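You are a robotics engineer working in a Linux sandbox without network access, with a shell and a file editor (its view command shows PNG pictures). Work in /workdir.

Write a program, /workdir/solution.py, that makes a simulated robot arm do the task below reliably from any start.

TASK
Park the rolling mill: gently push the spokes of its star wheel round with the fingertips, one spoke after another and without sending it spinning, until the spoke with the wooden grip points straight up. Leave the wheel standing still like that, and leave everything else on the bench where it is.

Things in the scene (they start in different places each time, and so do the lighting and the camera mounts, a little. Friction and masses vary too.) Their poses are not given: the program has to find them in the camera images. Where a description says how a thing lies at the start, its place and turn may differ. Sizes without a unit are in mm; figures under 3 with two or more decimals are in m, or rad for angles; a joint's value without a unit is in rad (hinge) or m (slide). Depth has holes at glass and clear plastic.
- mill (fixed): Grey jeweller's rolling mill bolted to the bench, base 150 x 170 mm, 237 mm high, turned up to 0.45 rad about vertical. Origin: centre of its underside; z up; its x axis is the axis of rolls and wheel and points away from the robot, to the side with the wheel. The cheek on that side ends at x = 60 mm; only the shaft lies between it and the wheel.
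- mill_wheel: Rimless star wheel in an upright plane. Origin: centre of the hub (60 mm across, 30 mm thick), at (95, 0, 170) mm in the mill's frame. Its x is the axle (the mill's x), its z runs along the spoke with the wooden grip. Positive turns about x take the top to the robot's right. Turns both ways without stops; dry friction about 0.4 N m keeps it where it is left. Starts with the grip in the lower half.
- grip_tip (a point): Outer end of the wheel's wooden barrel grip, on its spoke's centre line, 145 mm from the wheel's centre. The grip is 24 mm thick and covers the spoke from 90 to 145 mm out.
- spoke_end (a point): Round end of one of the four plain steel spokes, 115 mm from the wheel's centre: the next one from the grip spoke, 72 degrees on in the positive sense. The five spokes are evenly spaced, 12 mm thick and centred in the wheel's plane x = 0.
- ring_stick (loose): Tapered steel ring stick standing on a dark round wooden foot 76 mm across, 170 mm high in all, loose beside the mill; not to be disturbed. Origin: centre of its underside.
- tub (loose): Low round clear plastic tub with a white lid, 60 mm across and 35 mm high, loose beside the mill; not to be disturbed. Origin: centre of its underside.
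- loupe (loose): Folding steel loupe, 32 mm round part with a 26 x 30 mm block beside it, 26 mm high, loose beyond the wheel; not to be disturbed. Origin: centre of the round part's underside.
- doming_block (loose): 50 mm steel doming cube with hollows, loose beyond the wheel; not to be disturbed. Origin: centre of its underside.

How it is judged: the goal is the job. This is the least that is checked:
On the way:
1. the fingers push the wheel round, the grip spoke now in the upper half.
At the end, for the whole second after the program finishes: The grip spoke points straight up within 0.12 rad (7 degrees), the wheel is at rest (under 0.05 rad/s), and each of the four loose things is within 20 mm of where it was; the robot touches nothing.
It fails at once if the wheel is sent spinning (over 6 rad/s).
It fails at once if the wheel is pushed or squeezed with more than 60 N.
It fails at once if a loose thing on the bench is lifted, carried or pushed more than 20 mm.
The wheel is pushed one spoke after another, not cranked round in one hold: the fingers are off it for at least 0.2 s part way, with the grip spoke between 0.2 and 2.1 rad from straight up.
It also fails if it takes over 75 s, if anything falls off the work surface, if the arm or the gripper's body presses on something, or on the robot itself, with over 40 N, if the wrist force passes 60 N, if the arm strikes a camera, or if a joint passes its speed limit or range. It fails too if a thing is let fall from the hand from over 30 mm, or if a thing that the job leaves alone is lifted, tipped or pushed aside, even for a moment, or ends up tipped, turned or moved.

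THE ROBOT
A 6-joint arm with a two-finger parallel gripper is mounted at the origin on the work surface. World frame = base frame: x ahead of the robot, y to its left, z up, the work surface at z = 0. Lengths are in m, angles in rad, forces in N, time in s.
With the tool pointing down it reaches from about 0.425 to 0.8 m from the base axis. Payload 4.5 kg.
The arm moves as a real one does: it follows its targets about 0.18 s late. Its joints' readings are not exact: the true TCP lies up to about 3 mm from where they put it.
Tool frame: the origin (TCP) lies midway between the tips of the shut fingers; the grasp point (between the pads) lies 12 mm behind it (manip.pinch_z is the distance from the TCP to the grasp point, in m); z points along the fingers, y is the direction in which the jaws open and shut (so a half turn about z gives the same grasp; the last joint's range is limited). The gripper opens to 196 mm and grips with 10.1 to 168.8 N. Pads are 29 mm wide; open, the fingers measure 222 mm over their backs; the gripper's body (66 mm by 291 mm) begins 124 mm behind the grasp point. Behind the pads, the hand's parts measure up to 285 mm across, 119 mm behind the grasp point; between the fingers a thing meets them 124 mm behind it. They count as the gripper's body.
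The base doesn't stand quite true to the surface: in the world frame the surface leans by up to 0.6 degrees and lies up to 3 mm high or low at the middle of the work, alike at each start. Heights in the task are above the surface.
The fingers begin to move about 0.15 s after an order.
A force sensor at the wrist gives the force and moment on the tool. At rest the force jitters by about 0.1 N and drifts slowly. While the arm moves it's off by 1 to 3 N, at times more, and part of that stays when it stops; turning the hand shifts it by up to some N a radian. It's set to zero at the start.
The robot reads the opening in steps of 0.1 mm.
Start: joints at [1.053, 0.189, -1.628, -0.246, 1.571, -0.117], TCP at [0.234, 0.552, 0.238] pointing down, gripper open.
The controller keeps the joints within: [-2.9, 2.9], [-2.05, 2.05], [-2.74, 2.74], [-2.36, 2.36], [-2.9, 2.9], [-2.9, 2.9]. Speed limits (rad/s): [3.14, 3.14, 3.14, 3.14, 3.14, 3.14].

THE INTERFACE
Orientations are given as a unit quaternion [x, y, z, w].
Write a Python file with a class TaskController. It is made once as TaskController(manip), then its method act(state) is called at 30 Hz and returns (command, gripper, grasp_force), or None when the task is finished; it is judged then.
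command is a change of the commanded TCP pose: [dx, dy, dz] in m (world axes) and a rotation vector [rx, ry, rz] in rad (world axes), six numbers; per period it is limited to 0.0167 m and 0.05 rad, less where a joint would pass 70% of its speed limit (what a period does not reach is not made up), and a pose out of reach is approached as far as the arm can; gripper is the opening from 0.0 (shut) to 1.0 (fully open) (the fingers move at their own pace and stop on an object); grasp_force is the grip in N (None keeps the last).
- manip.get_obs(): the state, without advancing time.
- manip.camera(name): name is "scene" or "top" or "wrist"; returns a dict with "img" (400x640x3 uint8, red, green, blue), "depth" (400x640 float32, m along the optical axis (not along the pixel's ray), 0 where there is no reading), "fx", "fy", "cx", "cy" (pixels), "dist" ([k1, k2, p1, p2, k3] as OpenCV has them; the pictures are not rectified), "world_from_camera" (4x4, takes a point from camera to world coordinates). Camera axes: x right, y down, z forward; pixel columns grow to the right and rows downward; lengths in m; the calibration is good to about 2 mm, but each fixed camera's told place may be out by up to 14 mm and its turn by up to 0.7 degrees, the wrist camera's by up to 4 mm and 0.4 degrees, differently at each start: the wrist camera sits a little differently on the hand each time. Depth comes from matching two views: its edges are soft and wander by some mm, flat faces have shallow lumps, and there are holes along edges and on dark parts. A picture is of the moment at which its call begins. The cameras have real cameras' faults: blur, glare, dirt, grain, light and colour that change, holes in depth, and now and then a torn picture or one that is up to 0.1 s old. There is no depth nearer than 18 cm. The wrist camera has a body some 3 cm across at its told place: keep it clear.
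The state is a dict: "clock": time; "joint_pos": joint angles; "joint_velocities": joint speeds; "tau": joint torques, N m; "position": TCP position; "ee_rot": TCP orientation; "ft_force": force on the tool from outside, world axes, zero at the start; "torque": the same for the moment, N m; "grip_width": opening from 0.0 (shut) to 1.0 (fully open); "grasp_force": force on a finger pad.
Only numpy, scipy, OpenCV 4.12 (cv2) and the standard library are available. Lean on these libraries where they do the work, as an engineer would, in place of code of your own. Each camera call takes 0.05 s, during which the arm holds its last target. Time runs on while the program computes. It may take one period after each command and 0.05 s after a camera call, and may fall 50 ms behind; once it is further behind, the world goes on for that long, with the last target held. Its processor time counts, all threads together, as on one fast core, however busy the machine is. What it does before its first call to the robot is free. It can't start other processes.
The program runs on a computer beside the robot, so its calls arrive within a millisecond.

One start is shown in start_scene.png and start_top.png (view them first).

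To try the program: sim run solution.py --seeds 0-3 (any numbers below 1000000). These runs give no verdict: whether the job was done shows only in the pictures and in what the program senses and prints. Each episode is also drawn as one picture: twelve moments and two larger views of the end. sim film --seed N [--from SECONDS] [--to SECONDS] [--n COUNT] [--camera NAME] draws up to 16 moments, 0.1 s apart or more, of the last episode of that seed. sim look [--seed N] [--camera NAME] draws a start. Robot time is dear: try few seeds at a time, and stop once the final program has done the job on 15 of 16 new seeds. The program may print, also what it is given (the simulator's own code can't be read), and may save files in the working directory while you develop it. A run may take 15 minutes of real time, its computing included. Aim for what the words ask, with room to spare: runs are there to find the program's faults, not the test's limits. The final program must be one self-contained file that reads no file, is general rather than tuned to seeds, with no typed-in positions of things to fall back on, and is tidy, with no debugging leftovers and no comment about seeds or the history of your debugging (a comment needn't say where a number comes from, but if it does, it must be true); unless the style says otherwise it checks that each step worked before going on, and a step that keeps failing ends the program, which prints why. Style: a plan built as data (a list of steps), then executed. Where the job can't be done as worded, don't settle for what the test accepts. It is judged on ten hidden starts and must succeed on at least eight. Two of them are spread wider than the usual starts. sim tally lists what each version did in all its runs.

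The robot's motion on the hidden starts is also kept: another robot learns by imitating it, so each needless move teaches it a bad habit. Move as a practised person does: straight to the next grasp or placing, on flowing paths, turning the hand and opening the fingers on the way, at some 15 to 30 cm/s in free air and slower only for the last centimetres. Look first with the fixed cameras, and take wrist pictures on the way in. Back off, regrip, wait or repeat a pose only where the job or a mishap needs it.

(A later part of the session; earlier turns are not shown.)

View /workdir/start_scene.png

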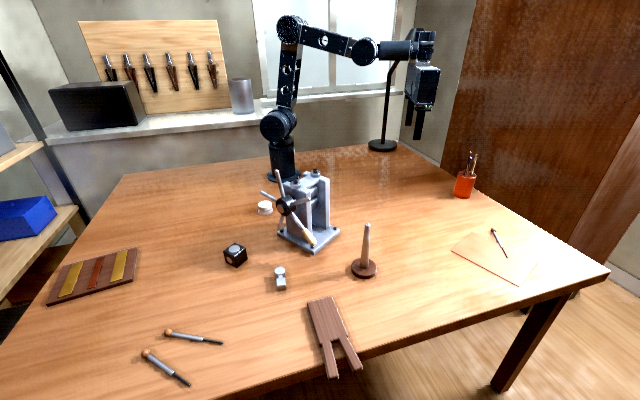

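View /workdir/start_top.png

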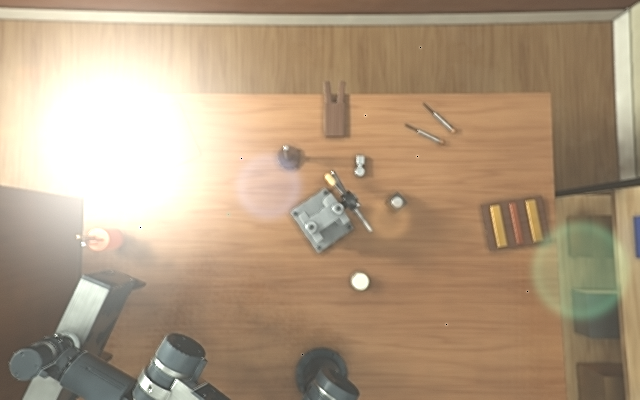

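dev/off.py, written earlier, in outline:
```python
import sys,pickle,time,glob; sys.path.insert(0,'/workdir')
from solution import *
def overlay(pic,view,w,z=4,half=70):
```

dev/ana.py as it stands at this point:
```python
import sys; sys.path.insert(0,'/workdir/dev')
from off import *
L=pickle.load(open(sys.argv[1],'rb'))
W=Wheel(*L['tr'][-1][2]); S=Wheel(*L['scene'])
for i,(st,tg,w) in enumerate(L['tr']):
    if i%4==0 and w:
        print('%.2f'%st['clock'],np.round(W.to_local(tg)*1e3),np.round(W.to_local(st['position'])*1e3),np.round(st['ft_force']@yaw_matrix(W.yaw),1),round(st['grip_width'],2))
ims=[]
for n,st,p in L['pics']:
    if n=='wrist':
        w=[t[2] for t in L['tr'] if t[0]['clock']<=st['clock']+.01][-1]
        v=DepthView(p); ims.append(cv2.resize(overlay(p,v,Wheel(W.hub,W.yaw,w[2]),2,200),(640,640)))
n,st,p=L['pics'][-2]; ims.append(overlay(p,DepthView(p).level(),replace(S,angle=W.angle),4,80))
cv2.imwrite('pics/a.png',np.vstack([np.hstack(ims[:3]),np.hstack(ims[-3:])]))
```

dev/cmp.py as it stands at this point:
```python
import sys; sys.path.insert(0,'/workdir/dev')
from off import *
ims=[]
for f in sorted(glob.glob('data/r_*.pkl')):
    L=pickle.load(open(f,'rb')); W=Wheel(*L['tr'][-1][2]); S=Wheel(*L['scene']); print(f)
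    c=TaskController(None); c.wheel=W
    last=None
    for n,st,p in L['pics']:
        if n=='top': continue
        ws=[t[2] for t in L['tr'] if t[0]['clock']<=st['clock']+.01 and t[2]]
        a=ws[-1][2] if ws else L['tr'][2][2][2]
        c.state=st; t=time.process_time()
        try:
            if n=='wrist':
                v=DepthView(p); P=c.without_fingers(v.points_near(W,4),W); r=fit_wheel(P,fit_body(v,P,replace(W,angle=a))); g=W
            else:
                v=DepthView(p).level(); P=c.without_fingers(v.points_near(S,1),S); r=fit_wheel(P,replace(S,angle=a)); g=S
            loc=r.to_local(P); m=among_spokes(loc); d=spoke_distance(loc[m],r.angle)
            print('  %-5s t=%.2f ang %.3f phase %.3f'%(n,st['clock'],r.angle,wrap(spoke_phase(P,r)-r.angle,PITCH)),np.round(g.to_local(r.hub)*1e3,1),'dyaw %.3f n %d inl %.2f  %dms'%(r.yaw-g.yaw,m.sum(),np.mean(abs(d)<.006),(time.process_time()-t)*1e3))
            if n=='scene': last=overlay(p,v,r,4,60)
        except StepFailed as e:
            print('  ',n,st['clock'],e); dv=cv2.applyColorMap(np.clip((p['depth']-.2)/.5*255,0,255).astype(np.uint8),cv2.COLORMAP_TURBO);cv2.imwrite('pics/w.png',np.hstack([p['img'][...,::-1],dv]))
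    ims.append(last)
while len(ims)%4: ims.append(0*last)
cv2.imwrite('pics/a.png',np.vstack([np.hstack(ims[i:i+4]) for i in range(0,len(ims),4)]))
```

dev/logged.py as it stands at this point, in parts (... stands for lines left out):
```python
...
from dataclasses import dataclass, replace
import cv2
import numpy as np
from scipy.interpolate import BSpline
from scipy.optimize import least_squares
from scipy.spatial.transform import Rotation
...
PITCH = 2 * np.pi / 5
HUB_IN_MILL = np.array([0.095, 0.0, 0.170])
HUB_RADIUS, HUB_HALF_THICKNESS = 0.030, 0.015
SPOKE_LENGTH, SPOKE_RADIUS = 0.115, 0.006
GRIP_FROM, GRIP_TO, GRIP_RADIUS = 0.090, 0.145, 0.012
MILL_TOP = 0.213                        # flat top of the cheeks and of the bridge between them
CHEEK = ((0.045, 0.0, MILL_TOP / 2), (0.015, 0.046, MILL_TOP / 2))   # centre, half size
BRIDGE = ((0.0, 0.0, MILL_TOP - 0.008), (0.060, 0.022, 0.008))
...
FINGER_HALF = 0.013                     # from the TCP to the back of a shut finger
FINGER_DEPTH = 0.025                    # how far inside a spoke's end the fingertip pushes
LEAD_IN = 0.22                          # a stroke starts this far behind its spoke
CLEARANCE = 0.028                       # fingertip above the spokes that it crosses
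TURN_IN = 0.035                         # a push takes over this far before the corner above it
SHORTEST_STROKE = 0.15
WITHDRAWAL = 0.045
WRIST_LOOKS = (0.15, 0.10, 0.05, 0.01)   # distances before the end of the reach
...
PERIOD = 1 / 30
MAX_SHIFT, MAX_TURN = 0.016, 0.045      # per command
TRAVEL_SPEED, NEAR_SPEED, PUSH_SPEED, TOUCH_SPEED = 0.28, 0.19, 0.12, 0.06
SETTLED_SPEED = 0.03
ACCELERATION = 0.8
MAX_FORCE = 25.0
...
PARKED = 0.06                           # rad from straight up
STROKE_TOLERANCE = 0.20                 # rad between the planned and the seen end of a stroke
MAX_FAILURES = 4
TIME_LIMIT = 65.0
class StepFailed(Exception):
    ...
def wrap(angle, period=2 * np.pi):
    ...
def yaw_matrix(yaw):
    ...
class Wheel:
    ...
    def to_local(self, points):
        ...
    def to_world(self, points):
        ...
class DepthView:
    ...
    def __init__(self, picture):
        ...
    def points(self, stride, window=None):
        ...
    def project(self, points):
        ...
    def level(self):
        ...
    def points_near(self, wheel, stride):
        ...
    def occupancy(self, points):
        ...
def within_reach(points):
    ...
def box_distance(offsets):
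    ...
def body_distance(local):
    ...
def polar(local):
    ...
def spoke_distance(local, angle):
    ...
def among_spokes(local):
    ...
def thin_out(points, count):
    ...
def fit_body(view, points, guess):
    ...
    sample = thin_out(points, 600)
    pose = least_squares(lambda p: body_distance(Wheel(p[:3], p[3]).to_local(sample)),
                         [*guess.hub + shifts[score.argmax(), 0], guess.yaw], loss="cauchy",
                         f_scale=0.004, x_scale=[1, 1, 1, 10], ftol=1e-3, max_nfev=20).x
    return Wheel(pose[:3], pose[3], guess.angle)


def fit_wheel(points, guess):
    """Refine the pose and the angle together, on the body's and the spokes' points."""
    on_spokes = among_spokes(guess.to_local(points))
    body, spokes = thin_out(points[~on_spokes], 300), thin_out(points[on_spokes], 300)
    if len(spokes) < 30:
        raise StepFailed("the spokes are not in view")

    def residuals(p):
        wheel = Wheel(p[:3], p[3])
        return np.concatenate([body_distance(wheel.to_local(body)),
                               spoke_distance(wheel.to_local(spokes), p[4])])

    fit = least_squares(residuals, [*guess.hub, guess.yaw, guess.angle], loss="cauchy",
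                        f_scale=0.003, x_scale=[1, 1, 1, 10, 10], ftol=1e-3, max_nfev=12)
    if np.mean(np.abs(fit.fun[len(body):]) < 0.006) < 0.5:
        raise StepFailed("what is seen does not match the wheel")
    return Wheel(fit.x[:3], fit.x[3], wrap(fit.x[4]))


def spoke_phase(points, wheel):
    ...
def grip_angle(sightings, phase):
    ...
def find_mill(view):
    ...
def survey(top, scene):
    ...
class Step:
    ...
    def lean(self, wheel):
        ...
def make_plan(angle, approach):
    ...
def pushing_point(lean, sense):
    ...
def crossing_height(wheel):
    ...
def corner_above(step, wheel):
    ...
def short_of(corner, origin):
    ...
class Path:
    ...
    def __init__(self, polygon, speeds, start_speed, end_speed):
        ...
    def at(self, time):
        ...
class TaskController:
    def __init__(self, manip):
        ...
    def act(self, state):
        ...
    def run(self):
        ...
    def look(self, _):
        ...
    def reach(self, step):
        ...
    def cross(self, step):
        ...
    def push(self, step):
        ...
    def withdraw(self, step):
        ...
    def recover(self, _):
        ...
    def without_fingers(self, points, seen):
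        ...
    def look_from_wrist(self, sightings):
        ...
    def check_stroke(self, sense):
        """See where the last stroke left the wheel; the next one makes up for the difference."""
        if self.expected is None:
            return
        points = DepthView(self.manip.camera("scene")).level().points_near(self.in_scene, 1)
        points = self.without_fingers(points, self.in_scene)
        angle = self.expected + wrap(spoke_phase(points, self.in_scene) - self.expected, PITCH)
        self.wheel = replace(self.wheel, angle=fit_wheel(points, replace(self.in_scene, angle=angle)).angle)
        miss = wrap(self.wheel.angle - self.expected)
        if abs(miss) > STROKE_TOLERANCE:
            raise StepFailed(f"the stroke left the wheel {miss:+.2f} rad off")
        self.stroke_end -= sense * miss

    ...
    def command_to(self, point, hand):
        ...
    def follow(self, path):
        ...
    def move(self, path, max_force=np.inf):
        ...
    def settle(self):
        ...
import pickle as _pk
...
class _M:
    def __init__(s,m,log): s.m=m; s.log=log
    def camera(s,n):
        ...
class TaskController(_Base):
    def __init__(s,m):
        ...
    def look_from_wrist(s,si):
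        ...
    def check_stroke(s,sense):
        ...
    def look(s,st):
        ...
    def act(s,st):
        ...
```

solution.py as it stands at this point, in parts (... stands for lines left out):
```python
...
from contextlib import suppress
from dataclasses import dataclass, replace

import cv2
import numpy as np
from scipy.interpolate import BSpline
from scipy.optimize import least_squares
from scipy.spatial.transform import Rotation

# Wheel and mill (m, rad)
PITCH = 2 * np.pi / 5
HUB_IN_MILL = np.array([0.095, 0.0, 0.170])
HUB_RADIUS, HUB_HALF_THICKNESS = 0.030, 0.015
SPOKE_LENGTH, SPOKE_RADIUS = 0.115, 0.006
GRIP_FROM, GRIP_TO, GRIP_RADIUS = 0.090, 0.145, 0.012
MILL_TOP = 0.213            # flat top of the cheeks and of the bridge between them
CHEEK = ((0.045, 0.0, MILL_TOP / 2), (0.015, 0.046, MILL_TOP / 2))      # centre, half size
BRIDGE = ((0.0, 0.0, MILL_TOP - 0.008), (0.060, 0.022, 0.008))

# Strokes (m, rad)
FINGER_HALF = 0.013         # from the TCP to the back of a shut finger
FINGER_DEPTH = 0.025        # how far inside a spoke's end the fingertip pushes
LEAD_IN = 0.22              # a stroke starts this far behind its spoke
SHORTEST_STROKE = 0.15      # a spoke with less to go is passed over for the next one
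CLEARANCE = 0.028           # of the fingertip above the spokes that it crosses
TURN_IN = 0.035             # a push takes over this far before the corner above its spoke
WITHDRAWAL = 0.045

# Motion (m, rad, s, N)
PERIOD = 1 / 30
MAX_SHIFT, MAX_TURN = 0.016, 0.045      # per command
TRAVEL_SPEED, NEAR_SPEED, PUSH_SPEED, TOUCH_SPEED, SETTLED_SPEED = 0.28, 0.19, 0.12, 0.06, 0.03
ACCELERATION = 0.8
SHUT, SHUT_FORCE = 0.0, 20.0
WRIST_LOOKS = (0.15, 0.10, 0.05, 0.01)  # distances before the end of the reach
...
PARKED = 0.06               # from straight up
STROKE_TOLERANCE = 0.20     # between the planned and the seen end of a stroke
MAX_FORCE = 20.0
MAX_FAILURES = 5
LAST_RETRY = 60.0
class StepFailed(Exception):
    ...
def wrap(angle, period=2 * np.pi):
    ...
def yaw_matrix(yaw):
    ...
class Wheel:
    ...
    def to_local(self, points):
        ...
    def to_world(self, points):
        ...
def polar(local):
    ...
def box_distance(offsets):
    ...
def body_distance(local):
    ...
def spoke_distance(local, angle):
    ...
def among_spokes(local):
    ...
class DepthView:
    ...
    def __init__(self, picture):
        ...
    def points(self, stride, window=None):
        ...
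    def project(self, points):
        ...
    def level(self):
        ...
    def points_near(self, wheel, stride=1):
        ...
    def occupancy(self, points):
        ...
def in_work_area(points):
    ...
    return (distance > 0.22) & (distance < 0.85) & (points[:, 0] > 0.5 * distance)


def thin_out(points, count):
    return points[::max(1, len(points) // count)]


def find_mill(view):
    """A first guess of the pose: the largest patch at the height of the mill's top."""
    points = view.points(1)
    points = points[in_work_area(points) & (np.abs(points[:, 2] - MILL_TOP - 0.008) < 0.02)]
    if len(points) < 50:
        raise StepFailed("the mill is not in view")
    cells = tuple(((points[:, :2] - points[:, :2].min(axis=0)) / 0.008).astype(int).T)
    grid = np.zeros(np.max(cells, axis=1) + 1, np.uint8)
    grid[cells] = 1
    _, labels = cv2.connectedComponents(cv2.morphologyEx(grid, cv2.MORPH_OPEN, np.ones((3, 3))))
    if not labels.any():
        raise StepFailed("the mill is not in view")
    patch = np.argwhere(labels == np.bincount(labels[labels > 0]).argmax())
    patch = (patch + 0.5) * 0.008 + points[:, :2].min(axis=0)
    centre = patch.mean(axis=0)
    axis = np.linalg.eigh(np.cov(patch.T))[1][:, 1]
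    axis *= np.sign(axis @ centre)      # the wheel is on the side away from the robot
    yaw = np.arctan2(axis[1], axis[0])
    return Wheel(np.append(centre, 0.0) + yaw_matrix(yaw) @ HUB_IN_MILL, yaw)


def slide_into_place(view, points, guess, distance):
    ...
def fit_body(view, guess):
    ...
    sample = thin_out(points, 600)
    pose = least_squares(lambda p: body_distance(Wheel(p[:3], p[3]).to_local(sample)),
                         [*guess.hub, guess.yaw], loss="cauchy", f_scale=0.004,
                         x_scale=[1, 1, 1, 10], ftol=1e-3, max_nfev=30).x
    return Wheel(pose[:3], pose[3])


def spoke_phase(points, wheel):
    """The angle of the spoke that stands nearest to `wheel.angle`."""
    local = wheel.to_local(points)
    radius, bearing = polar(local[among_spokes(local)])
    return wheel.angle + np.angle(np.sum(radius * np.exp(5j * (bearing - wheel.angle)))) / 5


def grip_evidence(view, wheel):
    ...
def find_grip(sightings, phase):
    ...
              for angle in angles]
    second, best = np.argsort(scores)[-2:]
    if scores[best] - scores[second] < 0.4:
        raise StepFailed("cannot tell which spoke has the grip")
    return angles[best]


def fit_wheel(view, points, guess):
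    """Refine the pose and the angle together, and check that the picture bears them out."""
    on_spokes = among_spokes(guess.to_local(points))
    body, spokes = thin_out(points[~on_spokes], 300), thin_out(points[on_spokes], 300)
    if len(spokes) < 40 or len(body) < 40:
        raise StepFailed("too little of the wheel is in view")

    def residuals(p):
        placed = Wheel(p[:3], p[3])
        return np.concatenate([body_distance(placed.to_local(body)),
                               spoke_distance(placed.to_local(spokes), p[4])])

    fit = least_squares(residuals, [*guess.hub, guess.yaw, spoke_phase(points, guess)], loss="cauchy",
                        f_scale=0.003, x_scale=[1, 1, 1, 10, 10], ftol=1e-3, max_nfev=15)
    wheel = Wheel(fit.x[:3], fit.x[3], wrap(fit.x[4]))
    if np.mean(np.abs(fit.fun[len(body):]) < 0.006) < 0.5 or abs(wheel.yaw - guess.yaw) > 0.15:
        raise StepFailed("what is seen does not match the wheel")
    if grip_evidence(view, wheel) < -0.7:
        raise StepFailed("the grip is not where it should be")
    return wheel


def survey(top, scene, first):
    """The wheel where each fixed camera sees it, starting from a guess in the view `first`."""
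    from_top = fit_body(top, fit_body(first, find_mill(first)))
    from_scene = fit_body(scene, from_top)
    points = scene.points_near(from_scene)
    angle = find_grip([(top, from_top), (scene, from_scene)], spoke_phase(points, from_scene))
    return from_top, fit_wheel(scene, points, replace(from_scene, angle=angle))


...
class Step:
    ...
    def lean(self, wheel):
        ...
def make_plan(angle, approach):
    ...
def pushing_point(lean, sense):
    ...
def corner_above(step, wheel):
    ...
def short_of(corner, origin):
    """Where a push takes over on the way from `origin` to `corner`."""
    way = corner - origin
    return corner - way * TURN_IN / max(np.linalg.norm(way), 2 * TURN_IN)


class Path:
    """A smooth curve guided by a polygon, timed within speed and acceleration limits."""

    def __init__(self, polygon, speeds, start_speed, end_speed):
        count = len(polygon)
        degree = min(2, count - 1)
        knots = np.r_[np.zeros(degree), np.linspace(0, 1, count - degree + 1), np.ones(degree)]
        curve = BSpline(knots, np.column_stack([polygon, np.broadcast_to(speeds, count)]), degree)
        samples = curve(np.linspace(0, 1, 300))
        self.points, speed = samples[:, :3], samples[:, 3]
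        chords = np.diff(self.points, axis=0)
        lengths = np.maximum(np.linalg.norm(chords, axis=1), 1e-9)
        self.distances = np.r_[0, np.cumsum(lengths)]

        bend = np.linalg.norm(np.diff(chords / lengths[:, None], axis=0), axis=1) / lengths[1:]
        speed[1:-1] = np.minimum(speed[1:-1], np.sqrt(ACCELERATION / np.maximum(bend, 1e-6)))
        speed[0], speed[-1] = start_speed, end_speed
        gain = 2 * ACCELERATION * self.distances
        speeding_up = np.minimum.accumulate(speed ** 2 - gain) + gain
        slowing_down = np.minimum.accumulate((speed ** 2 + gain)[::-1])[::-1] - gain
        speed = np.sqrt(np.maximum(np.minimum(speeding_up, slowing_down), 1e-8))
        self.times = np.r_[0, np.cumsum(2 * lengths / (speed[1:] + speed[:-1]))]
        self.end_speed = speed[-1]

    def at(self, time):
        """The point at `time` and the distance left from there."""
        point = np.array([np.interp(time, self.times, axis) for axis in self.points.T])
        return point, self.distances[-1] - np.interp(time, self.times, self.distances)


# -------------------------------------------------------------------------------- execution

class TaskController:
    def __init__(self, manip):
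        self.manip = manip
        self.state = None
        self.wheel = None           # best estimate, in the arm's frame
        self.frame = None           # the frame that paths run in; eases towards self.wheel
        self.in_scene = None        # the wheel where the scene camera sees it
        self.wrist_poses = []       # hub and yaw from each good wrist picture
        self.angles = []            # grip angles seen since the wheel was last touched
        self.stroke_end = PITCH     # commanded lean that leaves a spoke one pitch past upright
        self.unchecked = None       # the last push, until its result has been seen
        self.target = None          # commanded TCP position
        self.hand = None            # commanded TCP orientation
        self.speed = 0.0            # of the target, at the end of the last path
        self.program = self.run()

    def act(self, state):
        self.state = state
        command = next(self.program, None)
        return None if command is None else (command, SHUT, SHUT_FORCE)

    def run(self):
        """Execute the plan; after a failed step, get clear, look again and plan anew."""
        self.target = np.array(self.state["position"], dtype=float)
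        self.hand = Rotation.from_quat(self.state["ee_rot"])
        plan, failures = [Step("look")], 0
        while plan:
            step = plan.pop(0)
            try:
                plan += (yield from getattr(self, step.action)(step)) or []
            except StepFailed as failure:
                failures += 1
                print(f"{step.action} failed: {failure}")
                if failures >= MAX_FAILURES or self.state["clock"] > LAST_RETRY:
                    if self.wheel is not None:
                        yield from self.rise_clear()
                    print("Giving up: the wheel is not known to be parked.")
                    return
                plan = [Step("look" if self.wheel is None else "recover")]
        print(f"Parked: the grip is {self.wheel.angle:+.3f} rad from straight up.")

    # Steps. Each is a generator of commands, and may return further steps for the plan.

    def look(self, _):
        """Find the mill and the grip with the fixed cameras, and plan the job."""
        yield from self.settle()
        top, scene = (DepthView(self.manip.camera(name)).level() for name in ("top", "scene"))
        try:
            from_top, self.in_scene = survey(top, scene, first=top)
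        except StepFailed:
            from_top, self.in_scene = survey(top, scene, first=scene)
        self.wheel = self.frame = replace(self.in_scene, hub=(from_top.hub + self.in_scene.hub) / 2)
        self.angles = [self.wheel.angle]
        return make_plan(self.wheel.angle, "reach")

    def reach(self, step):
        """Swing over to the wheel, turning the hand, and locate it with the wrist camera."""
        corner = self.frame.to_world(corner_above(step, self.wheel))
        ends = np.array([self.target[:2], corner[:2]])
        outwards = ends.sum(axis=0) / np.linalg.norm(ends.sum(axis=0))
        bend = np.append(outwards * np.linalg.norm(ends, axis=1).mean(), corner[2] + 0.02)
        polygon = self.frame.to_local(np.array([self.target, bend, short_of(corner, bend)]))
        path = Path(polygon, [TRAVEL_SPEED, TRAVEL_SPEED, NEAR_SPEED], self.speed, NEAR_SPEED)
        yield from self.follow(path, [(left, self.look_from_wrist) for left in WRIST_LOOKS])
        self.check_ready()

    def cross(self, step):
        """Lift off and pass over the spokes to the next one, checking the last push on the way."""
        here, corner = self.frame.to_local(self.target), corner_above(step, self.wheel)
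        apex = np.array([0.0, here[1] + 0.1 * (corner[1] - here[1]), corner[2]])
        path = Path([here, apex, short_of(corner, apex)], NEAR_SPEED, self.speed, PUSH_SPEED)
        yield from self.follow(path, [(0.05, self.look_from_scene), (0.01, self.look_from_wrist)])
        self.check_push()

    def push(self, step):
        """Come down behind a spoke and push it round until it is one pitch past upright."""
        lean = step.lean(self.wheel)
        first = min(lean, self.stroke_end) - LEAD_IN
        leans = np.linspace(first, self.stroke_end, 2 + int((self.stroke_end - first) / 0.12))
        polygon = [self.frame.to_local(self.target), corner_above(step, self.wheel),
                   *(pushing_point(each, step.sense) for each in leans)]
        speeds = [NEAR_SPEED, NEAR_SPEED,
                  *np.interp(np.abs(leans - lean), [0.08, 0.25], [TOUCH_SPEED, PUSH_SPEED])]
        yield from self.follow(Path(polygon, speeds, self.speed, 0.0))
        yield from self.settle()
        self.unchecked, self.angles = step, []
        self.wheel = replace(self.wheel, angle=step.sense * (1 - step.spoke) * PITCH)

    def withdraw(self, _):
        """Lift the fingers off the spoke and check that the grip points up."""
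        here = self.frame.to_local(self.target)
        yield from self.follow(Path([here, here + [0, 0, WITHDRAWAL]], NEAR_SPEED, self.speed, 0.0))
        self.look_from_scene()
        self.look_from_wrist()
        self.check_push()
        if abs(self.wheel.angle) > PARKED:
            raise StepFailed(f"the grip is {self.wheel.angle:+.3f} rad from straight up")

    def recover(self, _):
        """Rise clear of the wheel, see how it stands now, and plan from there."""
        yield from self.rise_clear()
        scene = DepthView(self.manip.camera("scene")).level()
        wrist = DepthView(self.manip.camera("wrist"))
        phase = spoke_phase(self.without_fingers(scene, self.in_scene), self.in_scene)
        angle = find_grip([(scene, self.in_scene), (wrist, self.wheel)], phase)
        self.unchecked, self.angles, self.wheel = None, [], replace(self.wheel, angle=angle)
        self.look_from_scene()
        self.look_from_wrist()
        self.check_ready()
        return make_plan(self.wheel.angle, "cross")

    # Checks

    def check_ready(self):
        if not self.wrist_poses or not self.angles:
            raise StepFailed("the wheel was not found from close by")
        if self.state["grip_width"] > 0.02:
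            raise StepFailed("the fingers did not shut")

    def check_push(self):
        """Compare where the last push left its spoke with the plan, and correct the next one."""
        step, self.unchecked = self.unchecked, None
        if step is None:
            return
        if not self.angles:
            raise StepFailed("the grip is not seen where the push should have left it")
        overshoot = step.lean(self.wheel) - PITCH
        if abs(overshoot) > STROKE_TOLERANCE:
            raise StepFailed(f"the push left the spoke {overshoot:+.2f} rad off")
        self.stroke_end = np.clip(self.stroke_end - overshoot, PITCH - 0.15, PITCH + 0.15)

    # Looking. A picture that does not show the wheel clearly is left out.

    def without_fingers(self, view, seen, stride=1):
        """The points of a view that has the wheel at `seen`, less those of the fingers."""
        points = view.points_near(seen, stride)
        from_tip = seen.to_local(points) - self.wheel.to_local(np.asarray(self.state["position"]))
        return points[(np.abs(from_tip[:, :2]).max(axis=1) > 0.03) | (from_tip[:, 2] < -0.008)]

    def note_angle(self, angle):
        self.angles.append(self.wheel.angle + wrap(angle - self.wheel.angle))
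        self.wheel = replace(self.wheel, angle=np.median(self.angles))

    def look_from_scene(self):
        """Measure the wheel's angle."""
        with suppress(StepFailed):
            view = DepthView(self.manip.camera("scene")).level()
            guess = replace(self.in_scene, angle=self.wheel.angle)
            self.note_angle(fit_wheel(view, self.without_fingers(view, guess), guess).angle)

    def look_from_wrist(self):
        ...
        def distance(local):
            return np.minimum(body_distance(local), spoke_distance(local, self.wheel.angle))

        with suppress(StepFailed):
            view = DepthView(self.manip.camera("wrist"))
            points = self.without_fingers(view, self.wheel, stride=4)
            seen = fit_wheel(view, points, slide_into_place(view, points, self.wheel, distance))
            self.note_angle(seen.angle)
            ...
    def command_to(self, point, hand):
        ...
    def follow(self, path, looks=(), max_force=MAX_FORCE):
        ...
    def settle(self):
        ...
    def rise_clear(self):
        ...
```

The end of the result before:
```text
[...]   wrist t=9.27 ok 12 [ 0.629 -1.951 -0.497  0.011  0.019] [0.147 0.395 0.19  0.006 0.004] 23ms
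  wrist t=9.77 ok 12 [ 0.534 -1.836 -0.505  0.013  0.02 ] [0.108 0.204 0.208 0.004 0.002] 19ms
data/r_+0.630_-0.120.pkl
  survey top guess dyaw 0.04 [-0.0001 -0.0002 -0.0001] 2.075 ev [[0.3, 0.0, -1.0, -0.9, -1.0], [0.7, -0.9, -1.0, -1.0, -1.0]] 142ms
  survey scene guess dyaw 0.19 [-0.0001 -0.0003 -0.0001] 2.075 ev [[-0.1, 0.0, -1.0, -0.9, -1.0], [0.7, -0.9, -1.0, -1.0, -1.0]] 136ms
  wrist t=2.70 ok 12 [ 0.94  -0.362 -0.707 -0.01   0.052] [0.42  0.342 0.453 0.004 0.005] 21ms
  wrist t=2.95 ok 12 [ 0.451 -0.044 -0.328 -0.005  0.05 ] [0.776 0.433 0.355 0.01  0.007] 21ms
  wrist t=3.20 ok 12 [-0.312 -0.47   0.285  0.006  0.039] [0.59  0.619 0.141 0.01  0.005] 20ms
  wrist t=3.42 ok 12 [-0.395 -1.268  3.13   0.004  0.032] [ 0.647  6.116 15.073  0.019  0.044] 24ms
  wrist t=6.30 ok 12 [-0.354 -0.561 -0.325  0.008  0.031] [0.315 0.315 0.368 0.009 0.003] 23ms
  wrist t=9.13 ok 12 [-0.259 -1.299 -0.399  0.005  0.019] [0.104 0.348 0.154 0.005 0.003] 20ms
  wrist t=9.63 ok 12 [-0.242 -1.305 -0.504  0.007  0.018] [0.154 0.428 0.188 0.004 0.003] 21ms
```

```bash
cd /workdir; python3 - <<'E'
s=open('solution.py').read()
a=s.index('def find_mill'); b=s.index('def spoke_phase')
s=s[:a]+'''def slide_into_place(view, points, guesses, distance):
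    """Of the guesses and their level shifts, the one with most points on faces that the camera sees."""
    steps = np.arange(-0.040, 0.041, 0.008)
    shifts = np.stack(np.meshgrid(steps, steps, [0.0]), axis=-1).reshape(-1, 1, 3)
    shifted = (thin_out(points, 150) - shifts).reshape(-1, 3)
    to_camera = view.pose[:3, 3] - guesses[0].hub
    in_front = shifted + 0.012 * to_camera / np.linalg.norm(to_camera)
    scores = []
    for guess in guesses:
        on, before = distance(guess.to_local(shifted)), distance(guess.to_local(in_front))
        scores.append((np.exp(-(on / 0.006) ** 2) * (before > on)).reshape(len(shifts), -1).sum(axis=1))
    best, shift = np.unravel_index(np.argmax(scores), np.shape(scores))
    return replace(guesses[best], hub=guesses[best].hub + shifts[shift, 0])


def find_mill(view):
    """A first guess of the pose, at the densest patch of points as high as the mill's top."""
    points = view.points(2)
    points = points[in_work_area(points) & (points[:, 2] > 0.10) & (points[:, 2] < 0.25)]
    top = points[np.abs(points[:, 2] - MILL_TOP) < 0.015, :2]
    if len(top) < 25:
        raise StepFailed("the mill is not in view")
    centre = top[max(KDTree(top).query_ball_point(top, 0.09), key=len)].mean(axis=0)
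    nearby = points[np.linalg.norm(points[:, :2] - centre, axis=1) < 0.14]
    # The wheel is on the side away from the robot.
    yaws = np.arctan2(centre[1], centre[0]) + np.linspace(-1.4, 1.4, 15)
    guesses = [Wheel(np.append(centre, 0.0) + yaw_matrix(yaw) @ HUB_IN_MILL, yaw) for yaw in yaws]
    return slide_into_place(view, nearby, guesses, body_distance)


def fit_body(view, guess):
    """Place the mill's body in a view, from a guess a few centimetres off."""
    points = view.points_near(guess)
    guess = slide_into_place(view, points, [guess], body_distance)
    sample = thin_out(points, 600)
    pose = least_squares(lambda p: body_distance(Wheel(p[:3], p[3]).to_local(sample)),
                         [*guess.hub, guess.yaw], loss="cauchy", f_scale=0.004,
                         x_scale=[1, 1, 1, 10], ftol=1e-3, max_nfev=30).x
    return Wheel(pose[:3], pose[3])


'''+s[b:]
s=s.replace('''    from_top = fit_body(top, fit_body(first, find_mill(first)))
    from_scene = fit_body(scene, from_top)
''','''    guess = fit_body(first, find_mill(first))
    from_top, from_scene = fit_body(top, guess), fit_body(scene, guess)
''')
s=s.replace("slide_into_place(view, points, self.wheel, distance)","slide_into_place(view, points, [self.wheel], distance)")
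s=s.replace("from scipy.spatial.transform","from scipy.spatial import KDTree\nfrom scipy.spatial.transform")
open('solution.py','w').write(s)
E
cat > dev/stress.py <<'E'
import sys; sys.path.insert(0,'/workdir/dev')
from off import *
np.set_printoptions(suppress=True,linewidth=200)
rng=np.random.default_rng(1)
def sv(t,s):
    top,sc=DepthView(t).level(),DepthView(s).level()
    try: return survey(top,sc,top),'top'
    except StepFailed: return survey(top,sc,sc),'scene'
for f in sorted(glob.glob('data/r_*.pkl')):
    L=pickle.load(open(f,'rb')); t,s=L['pics'][0][2],L['pics'][1][2]
    top,sc=DepthView(t).level(),DepthView(s).level()
    t0=time.process_time(); a,b=survey(top,sc,top); t0=time.process_time()-t0
    r=[round(find_mill(v).yaw-b.yaw,2) for v in (top,sc)]
    bad=fail=0
    for i in range(12):
        ps=[]
        for p,v,w in((t,top,a),(s,sc,b)):
            d=p['depth'].copy(); c=v.project(w.to_world(np.array([[-.05,0,0]])))[0][0]
            for j in range(2): cv2.circle(d,tuple(int(x) for x in c+rng.integers(-35,35,2)),int(rng.integers(6,20)),0,-1)
            ps.append({**p,'depth':d})
        try:
            (a2,b2),_=sv(*ps); bad+=abs(wrap(b2.angle-b.angle))>.1 or np.linalg.norm((a2.hub+b2.hub-a.hub-b.hub)/2)>.012
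        except StepFailed as e: fail+=1
    print(f,r,'%dms'%(t0*1e3),'bad',bad,'fail',fail)
def render(p,W):
    v=DepthView({**p,'depth':np.ones((400,640),np.float32)}); o=v.pose[:3,3]; D=(v.points(1)-o).reshape(400,640,3)
    d=np.where(D[...,2]<-.05,-o[2]/np.minimum(D[...,2],-.05),0)
    c=v.project(W.hub[None])[0][0]; sl=np.s_[max(c[1]-90,0):c[1]+90,max(c[0]-90,0):c[0]+90]
    R=D[sl].reshape(-1,3); n=np.linalg.norm(R,axis=1); tt=np.full(len(R),.4)
    for i in range(60):
        P=o+R*tt[:,None]; l=W.to_local(P)
        tt+=np.min([body_distance(l),spoke_distance(l,W.angle),P[:,2],box_distance((np.abs(l+HUB_IN_MILL)-[.075,.085,.018]).T)],axis=0)*.9/n
    d[sl]=tt.reshape(d[sl].shape); d=d.astype(np.float32)
    d=cv2.GaussianBlur(cv2.erode(d,np.ones((3,3))),(3,3),.6)+rng.normal(0,.003,d.shape).astype(np.float32)
    T=p['world_from_camera'].copy(); T[:3,3]+=rng.uniform(-.012,.012,3); T[:3,:3]=Rotation.from_rotvec(rng.uniform(-.009,.009,3)).as_matrix()@T[:3,:3]
    return {**p,'depth':d,'world_from_camera':T}
for i in range(30):
    yaw=rng.choice([-1,1])*rng.uniform(.7,1.15); c=np.array([rng.uniform(.38,.62),rng.uniform(-.22,.22),0])
    W=Wheel(c+yaw_matrix(yaw)@HUB_IN_MILL,yaw,rng.choice([-1,1])*rng.uniform(1.57,3.14))
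    try:
        (a,b),k=sv(render(t,W),render(s,W)); print(c[:2].round(2),round(yaw,2),round(W.angle,2),k,np.round(((a.hub+b.hub)/2-W.hub)*1e3),'dyaw %.3f dang %.3f'%(b.yaw-yaw,wrap(b.angle-W.angle)))
    except StepFailed as e: print(c[:2].round(2),round(yaw,2),round(W.angle,2),'FAIL',e)
E
python3 dev/stress.py
```

```text
data/r_+0.510_+0.030.pkl [np.float64(-0.09), np.float64(0.1)] 182ms bad 0 fail 0
data/r_+0.520_+0.070.pkl [np.float64(0.02), np.float64(-0.04)] 184ms bad 0 fail 0
data/r_+0.600_-0.020.pkl [np.float64(-0.09), np.float64(0.08)] 173ms bad 0 fail 0
data/r_+0.610_-0.170.pkl [np.float64(-0.03), np.float64(-0.01)] 195ms bad 0 fail 0
data/r_+0.620_-0.030.pkl [np.float64(-0.03), np.float64(-0.05)] 194ms bad 0 fail 0
data/r_+0.620_-0.100.pkl [np.float64(-0.11), np.float64(0.08)] 189ms bad 0 fail 0
data/r_+0.630_-0.120.pkl [np.float64(0.07), np.float64(0.06)] 214ms bad 0 fail 0
[0.44 0.11] -0.84 -2.13 top [ 13. -10.  -0.] dyaw -0.007 dang -0.004
[0.56 0.05] 0.9 -2.71 top [-10. -15.  -0.] dyaw 0.001 dang -0.003
[ 0.61 -0.21] 0.88 -2.69 top [ 5. -2. -0.] dyaw -0.006 dang -0.007
[0.39 0.17] 1.0 2.42 top [-7. -3. -0.] dyaw -0.001 dang 0.010
[0.53 0.22] 1.07 2.14 top [18.  2. -0.] dyaw -0.004 dang 0.015
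[0.48 0.19] -1.01 2.87 top [-4. -8. -0.] dyaw -0.006 dang 0.002
[0.44 0.13] 0.71 -1.9 top [-5. -6.  0.] dyaw -0.008 dang 0.012
[0.48 0.17] 0.94 1.76 top [ 0. -6.  0.] dyaw -0.012 dang 0.010
[0.5  0.12] 0.8 -1.88 top [  8. -10.  -0.] dyaw -0.002 dang 0.016
[0.55 0.15] -1.04 3.02 top [ 1. -0. -0.] dyaw -0.014 dang -0.006
[0.45 0.2 ] 1.07 -1.85 top [ -2. -10.   0.] dyaw -0.004 dang 0.034
[0.55 0.02] 1.14 2.47 top [-3. -0.  0.] dyaw -0.006 dang 0.018
[ 0.6  -0.02] 0.88 2.81 top [6. 3. 0.] dyaw -0.004 dang 0.006
[0.46 0.06] 0.97 2.3 top [-6.  7. -0.] dyaw -0.017 dang 0.015
[0.51 0.18] 0.76 2.08 top [ 1. -5. -0.] dyaw -0.014 dang 0.007
[0.54 0.03] 0.81 -2.55 top [ 6. -3.  0.] dyaw -0.010 dang -0.007
[ 0.47 -0.09] 0.87 1.95 top [-2. -6. -0.] dyaw -0.018 dang 0.004
[ 0.44 -0.18] 1.11 -2.22 top [-3. -2. -0.] dyaw -0.015 dang -0.001
[0.54 0.21] 0.93 2.71 top [ 5. -8. -0.] dyaw -0.006 dang 0.011
[ 0.48 -0.03] 0.79 -2.64 top [ 0. -1. -0.] dyaw -0.008 dang -0.007
[0.39 0.2 ] -1.0 2.16 top [ 4. -2. -0.] dyaw -0.003 dang -0.002
[ 0.59 -0.18] 0.87 -3.13 top [ 1. -8.  0.] dyaw -0.002 dang 0.004
[ 0.58 -0.02] -0.98 2.56 top [ 9. -3.  0.] dyaw 0.004 dang 0.005
[0.56 0.09] 0.95 2.45 top [-3. -4.  0.] dyaw -0.006 dang 0.012
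[ 0.51 -0.19] 1.0 2.69 top [-6.  5.  0.] dyaw 0.010 dang 0.003
[ 0.58 -0.11] 0.9 -2.17 top [-1.  3. -0.] dyaw -0.010 dang -0.001
[ 0.4  -0.01] -0.84 1.83 top [-3.  7. -0.] dyaw 0.000 dang -0.005
[ 0.49 -0.04] -1.04 2.58 top [ 6.  7. -0.] dyaw -0.007 dang 0.007
[0.56 0.03] -1.0 1.8 top [3. 2. 0.] dyaw 0.008 dang -0.002
[0.59 0.18] -0.92 -2.61 top [ 1. -6. -0.] dyaw -0.012 dang 0.000
```

```bash
cd /workdir; cat > dev/tail.py <<'E'

# ---- development logging
import pickle as _pk
_Base=TaskController
FAULT=None
class _M:
    def __init__(s,m,log): s.m=m; s.log=log
    def camera(s,n):
        st=s.m.get_obs(); p=s.m.camera(n); s.log['pics'].append((n,st,p)); return p
class TaskController(_Base):
    def __init__(s,m):
        s.log={'pics':[],'tr':[]}; super().__init__(_M(m,s.log)); s.done=0; s.n=0
    def push(s,step):
        s.n+=1; print('  push t=%.2f'%s.state['clock'],step,np.round(s.angles,3),'end %.3f'%s.stroke_end)
        d={'over':.14,'under':-.14}.get(FAULT,0)*(s.n==2); off=yaw_matrix(s.wheel.yaw)@[.035,0,0]*(FAULT=='miss' and s.n==1)
        s.stroke_end+=d; s.wheel=replace(s.wheel,hub=s.wheel.hub+off)
        yield from super().push(step)
        s.stroke_end-=d; s.wheel=replace(s.wheel,hub=s.wheel.hub-off)
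    def act(s,st):
        r=super().act(st); w=s.wheel
        s.log['tr'].append((st,s.target.copy(),None if w is None else (w.hub,w.yaw,w.angle)))
        if r is not None: return r
        print('  done',st['clock'],np.round(s.angles,3),len(s.wrist_poses))
        s.log['scene']=(s.in_scene.hub,s.in_scene.yaw)
        _pk.dump(s.log,open('/workdir/data/f_%s.pkl'%FAULT,'wb'))
E
i=7; for f in over under miss; do cat solution.py dev/tail.py | sed "s/^FAULT=None/FAULT='$f'/" > dev/fault_$f.py; sim run dev/fault_$f.py --seeds $i; i=$((i+1)); done
```

```text
seed 7: ran (17.89 s, 0.19 s of it while the program computed)
  peaks (forces smoothed over 0.04 s; joint_speed as a share of its limit): {'wrist_N': 8.22, 'joint_speed': 0.2}
  printed:
      push t=3.08 Step(action='push', sense=-1, spoke=2) [2.182 2.216 2.218 2.198 2.201] end 1.257
      push t=6.01 Step(action='push', sense=-1, spoke=1) [1.278 1.293] end 1.286
    withdraw failed: the grip is -0.144 rad from straight up
      push t=10.88 Step(action='push', sense=1, spoke=1) [-0.157 -0.136 -0.144 -0.136] end 1.141
    withdraw failed: the grip is -0.139 rad from straight up
      push t=14.31 Step(action='push', sense=1, spoke=1) [-0.146 -0.136 -0.157 -0.137] end 1.280
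    Parked: the grip is -0.014 rad from straight up.
      done 16.4417 [-0.009 -0.018] 8
seed 7 drawn, picture: /workdir/pics/film_12_7.png
1 run
seed 8: ran (17.5 s, 0.17 s of it while the program computed)
  peaks (forces smoothed over 0.04 s; joint_speed as a share of its limit): {'wrist_N': 8.48, 'joint_speed': 0.19}
  printed:
      push t=2.52 Step(action='push', sense=-1, spoke=2) [2.201 2.173 2.174 2.171 2.172] end 1.257
      push t=5.45 Step(action='push', sense=-1, spoke=1) [1.313 1.283] end 1.298
    withdraw failed: the grip is +0.128 rad from straight up
      push t=9.65 Step(action='push', sense=-1, spoke=1) [0.105 0.124 0.137 0.125] end 1.407
    withdraw failed: the grip is -0.116 rad from straight up
      push t=13.88 Step(action='push', sense=1, spoke=1) [-0.12  -0.127 -0.121 -0.132] end 1.290
    Parked: the grip is +0.011 rad from straight up.
      done 16.05 [0.019 0.002] 8
seed 8 drawn, picture: /workdir/pics/film_13_8.png
1 run
seed 9: ran (16.92 s, 0.15 s of it while the program computed)
  peaks (forces smoothed over 0.04 s; joint_speed as a share of its limit): {'wrist_N': 9.11, 'joint_speed': 0.19}
  printed:
      push t=3.15 Step(action='push', sense=1, spoke=2) [-2.351 -2.369 -2.363 -2.364 -2.36 ] end 1.257
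      push t=6.25 Step(action='push', sense=1, spoke=1) [-1.095] end 1.107
    withdraw failed: the grip is -0.153 rad from straight up
      push t=10.18 Step(action='push', sense=1, spoke=2) [-1.421 -1.436 -1.424 -1.438] end 1.259
      push t=12.68 Step(action='push', sense=1, spoke=1) [-1.282 -1.284] end 1.285
    Parked: the grip is -0.005 rad from straight up.
      done 15.5167 [ 0.   -0.01] 6
seed 9 drawn, picture: /workdir/pics/film_14_9.png
1 run
```

```bash
cd /workdir; python3 - <<'E'
s=open('solution.py').read()
def rep(a,b):
    global s
    assert s.count(a)==1,(s.count(a),a); s=s.replace(a,b)
rep('''    if grip_evidence(view, wheel) < -0.7:
        raise StepFailed("the grip is not where it should be")
''','')
rep('def fit_wheel(view, points, guess):','def fit_wheel(points, guess):')
rep('fit_wheel(scene, points, replace','fit_wheel(points, replace')
rep('''SHORTEST_STROKE = 0.15 ''','''GIVE = 0.025                # allowance for the arm yielding under the push
SHORTEST_STROKE = 0.15 ''')
rep('''        self.angles = []            # grip angles seen since the wheel was last touched
        self.stroke_end = PITCH     # commanded lean that leaves a spoke one pitch past upright
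''','''        self.sightings = []         # (view, wheel seen in it) since the wheel was last touched
        self.stroke_ends = [PITCH + GIVE]   # estimates of the lean to command at a stroke's end
''')
rep("        self.angles = [self.wheel.angle]\n","        self.sightings = [(scene, self.in_scene)]\n")
rep('''        lean = step.lean(self.wheel)
        first = min(lean, self.stroke_end) - LEAD_IN
        leans = np.linspace(first, self.stroke_end, 2 + int((self.stroke_end - first) / 0.12))
''','''        lean, last = step.lean(self.wheel), np.median(self.stroke_ends)
        first = min(lean, last) - LEAD_IN
        leans = np.linspace(first, last, 2 + int((last - first) / 0.12))
''')
rep("self.unchecked, self.angles = step, []","self.unchecked, self.sightings = step, []")
a=s.index('        scene = DepthView(self.manip.camera("scene")).level()\n        wrist ='); b=s.index('    # Looking.')
s=s[:a]+'''        self.unchecked, self.sightings = None, []
        self.look_from_scene()
        self.look_from_wrist()
        self.wheel = replace(self.wheel, angle=self.seen_grip())
        self.check_ready()
        return make_plan(self.wheel.angle, "cross")

    # Checks

    def seen_grip(self):
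        """The grip's angle by the pictures since the wheel was last touched."""
        if not self.sightings:
            raise StepFailed("no camera sees the wheel")
        return find_grip(self.sightings, self.wheel.angle)

    def check_grip(self):
        if abs(wrap(self.seen_grip() - self.wheel.angle)) > PITCH / 2:
            raise StepFailed("the grip is on another spoke than the plan has it")

    def check_ready(self):
        if not self.wrist_poses:
            raise StepFailed("the wrist camera did not find the wheel")
        if self.state["grip_width"] > 0.02:
            raise StepFailed("the fingers did not shut")
        self.check_grip()

    def check_push(self):
        """Compare where the last push left its spoke with the plan, and correct the next one."""
        step, self.unchecked = self.unchecked, None
        if step is None:
            return
        self.check_grip()
        overshoot = step.lean(self.wheel) - PITCH
        if abs(overshoot) > STROKE_TOLERANCE:
            raise StepFailed(f"the push left the spoke {overshoot:+.2f} rad off")
        self.stroke_ends.append(np.median(self.stroke_ends) - overshoot)

'''+s[b:]
rep('''    def note_angle(self, angle):
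        self.angles.append(self.wheel.angle + wrap(angle - self.wheel.angle))
        self.wheel = replace(self.wheel, angle=np.median(self.angles))
''','''    def note_sighting(self, view, seen):
        self.sightings.append((view, seen))
        offsets = [wrap(each.angle - self.wheel.angle, PITCH) for _, each in self.sightings]
        self.wheel = replace(self.wheel, angle=self.wheel.angle + np.median(offsets))
''')
rep("self.note_angle(fit_wheel(view, self.without_fingers(view, guess), guess).angle)","self.note_sighting(view, fit_wheel(self.without_fingers(view, guess), guess))")
rep("seen = fit_wheel(view, points, slide","seen = fit_wheel(points, slide")
rep("self.note_angle(seen.angle)","self.note_sighting(view, seen)")
open('solution.py','w').write(s)
t=open('dev/tail.py').read()
t=t.replace("np.round(s.angles,3)","s.info()").replace("'end %.3f'%s.stroke_end","np.round(s.stroke_ends,3)")
t=t.replace("s.stroke_end+=d;","s.stroke_ends=[e+d for e in s.stroke_ends];").replace("s.stroke_end-=d;","s.stroke_ends=[e-d for e in s.stroke_ends];")
t+='''    def info(s):
        return np.round([w.angle for v,w in s.sightings],3).tolist(),np.round([sum(grip_evidence(v,replace(w,angle=s.wheel.angle+k*PITCH)) for v,w in s.sightings) for k in range(5)],1).tolist()
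'''
open('dev/tail.py','w').write(t)
E
i=7; for f in over under miss; do cat solution.py dev/tail.py | sed "s/^FAULT=None/FAULT='$f'/" > dev/fault_$f.py; sim run dev/fault_$f.py --seeds $i; i=$((i+1)); done
```

```text
seed 7: ran (14.37 s, 0.14 s of it while the program computed)
  peaks (forces smoothed over 0.04 s; joint_speed as a share of its limit): {'wrist_N': 8.2, 'joint_speed': 0.2}
  printed:
      push t=3.08 Step(action='push', sense=-1, spoke=2) ([2.182, 2.216, 2.218, 2.198, 2.201], [2.7, -1.5, -3.1, -0.7, -3.3]) [1.282]
      push t=6.08 Step(action='push', sense=-1, spoke=1) ([1.246, 1.266], [2.0, -1.7, -1.5, -1.4, -1.1]) [1.282 1.281]
    withdraw failed: the grip is -0.136 rad from straight up
      push t=10.81 Step(action='push', sense=1, spoke=1) ([-0.152, -0.132, -0.141, -0.133], [3.5, -3.9, -3.5, -2.7, -3.2]) [1.282 1.281 1.145]
    Parked: the grip is -0.023 rad from straight up.
      done 12.975 ([-0.029, -0.016], [1.0, -1.9, -1.9, -1.1, -1.4]) 6
seed 7 drawn, picture: /workdir/pics/film_15_7.png
1 run
seed 8: ran (13.15 s, 0.12 s of it while the program computed)
  peaks (forces smoothed over 0.04 s; joint_speed as a share of its limit): {'wrist_N': 8.5, 'joint_speed': 0.19}
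  printed:
      push t=2.52 Step(action='push', sense=-1, spoke=2) ([2.201, 2.173, 2.174, 2.171, 2.172], [3.3, -2.1, -4.3, -0.7, -4.0]) [1.282]
      push t=5.48 Step(action='push', sense=-1, spoke=1) ([1.29, 1.26], [2.0, -1.5, -1.5, -1.4, -0.9]) [1.282 1.3  ]
    withdraw failed: the grip is +0.134 rad from straight up
      push t=9.58 Step(action='push', sense=-1, spoke=1) ([0.152, 0.131, 0.133, 0.132], [4.0, -4.0, -2.7, -3.4, -2.7]) [1.282 1.3   1.424]
    Parked: the grip is -0.012 rad from straight up.
      done 11.75 ([-0.007, -0.017], [1.0, -2.0, -1.3, -1.7, -1.2]) 6
seed 8 drawn, picture: /workdir/pics/film_16_8.png
1 run
seed 9: ran (14.65 s, 0.15 s of it while the program computed)
  peaks (forces smoothed over 0.04 s; joint_speed as a share of its limit): {'wrist_N': 9.21, 'joint_speed': 0.16}
  printed:
      push t=3.15 Step(action='push', sense=1, spoke=2) ([-2.351, -2.369, -2.363, -2.364, -2.36], [5.0, -2.1, -2.9, -2.9, -1.0]) [1.282]
    cross failed: the grip is on another spoke than the plan has it
      push t=7.32 Step(action='push', sense=1, spoke=2) ([-1.095, -1.093, -2.337, -2.359], [3.9, -2.9, -2.7, -3.8, -2.6]) [1.282]
      push t=10.45 Step(action='push', sense=1, spoke=1) ([-1.244, -1.262], [1.8, -1.0, -1.7, -1.7, -1.3]) [1.282 1.278]
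    Parked: the grip is -0.007 rad from straight up.
      done 13.25 ([0.001, -0.014], [1.0, -1.5, -1.9, -0.9, -1.5]) 6
seed 9 drawn, picture: /workdir/pics/film_17_9.png
1 run
```

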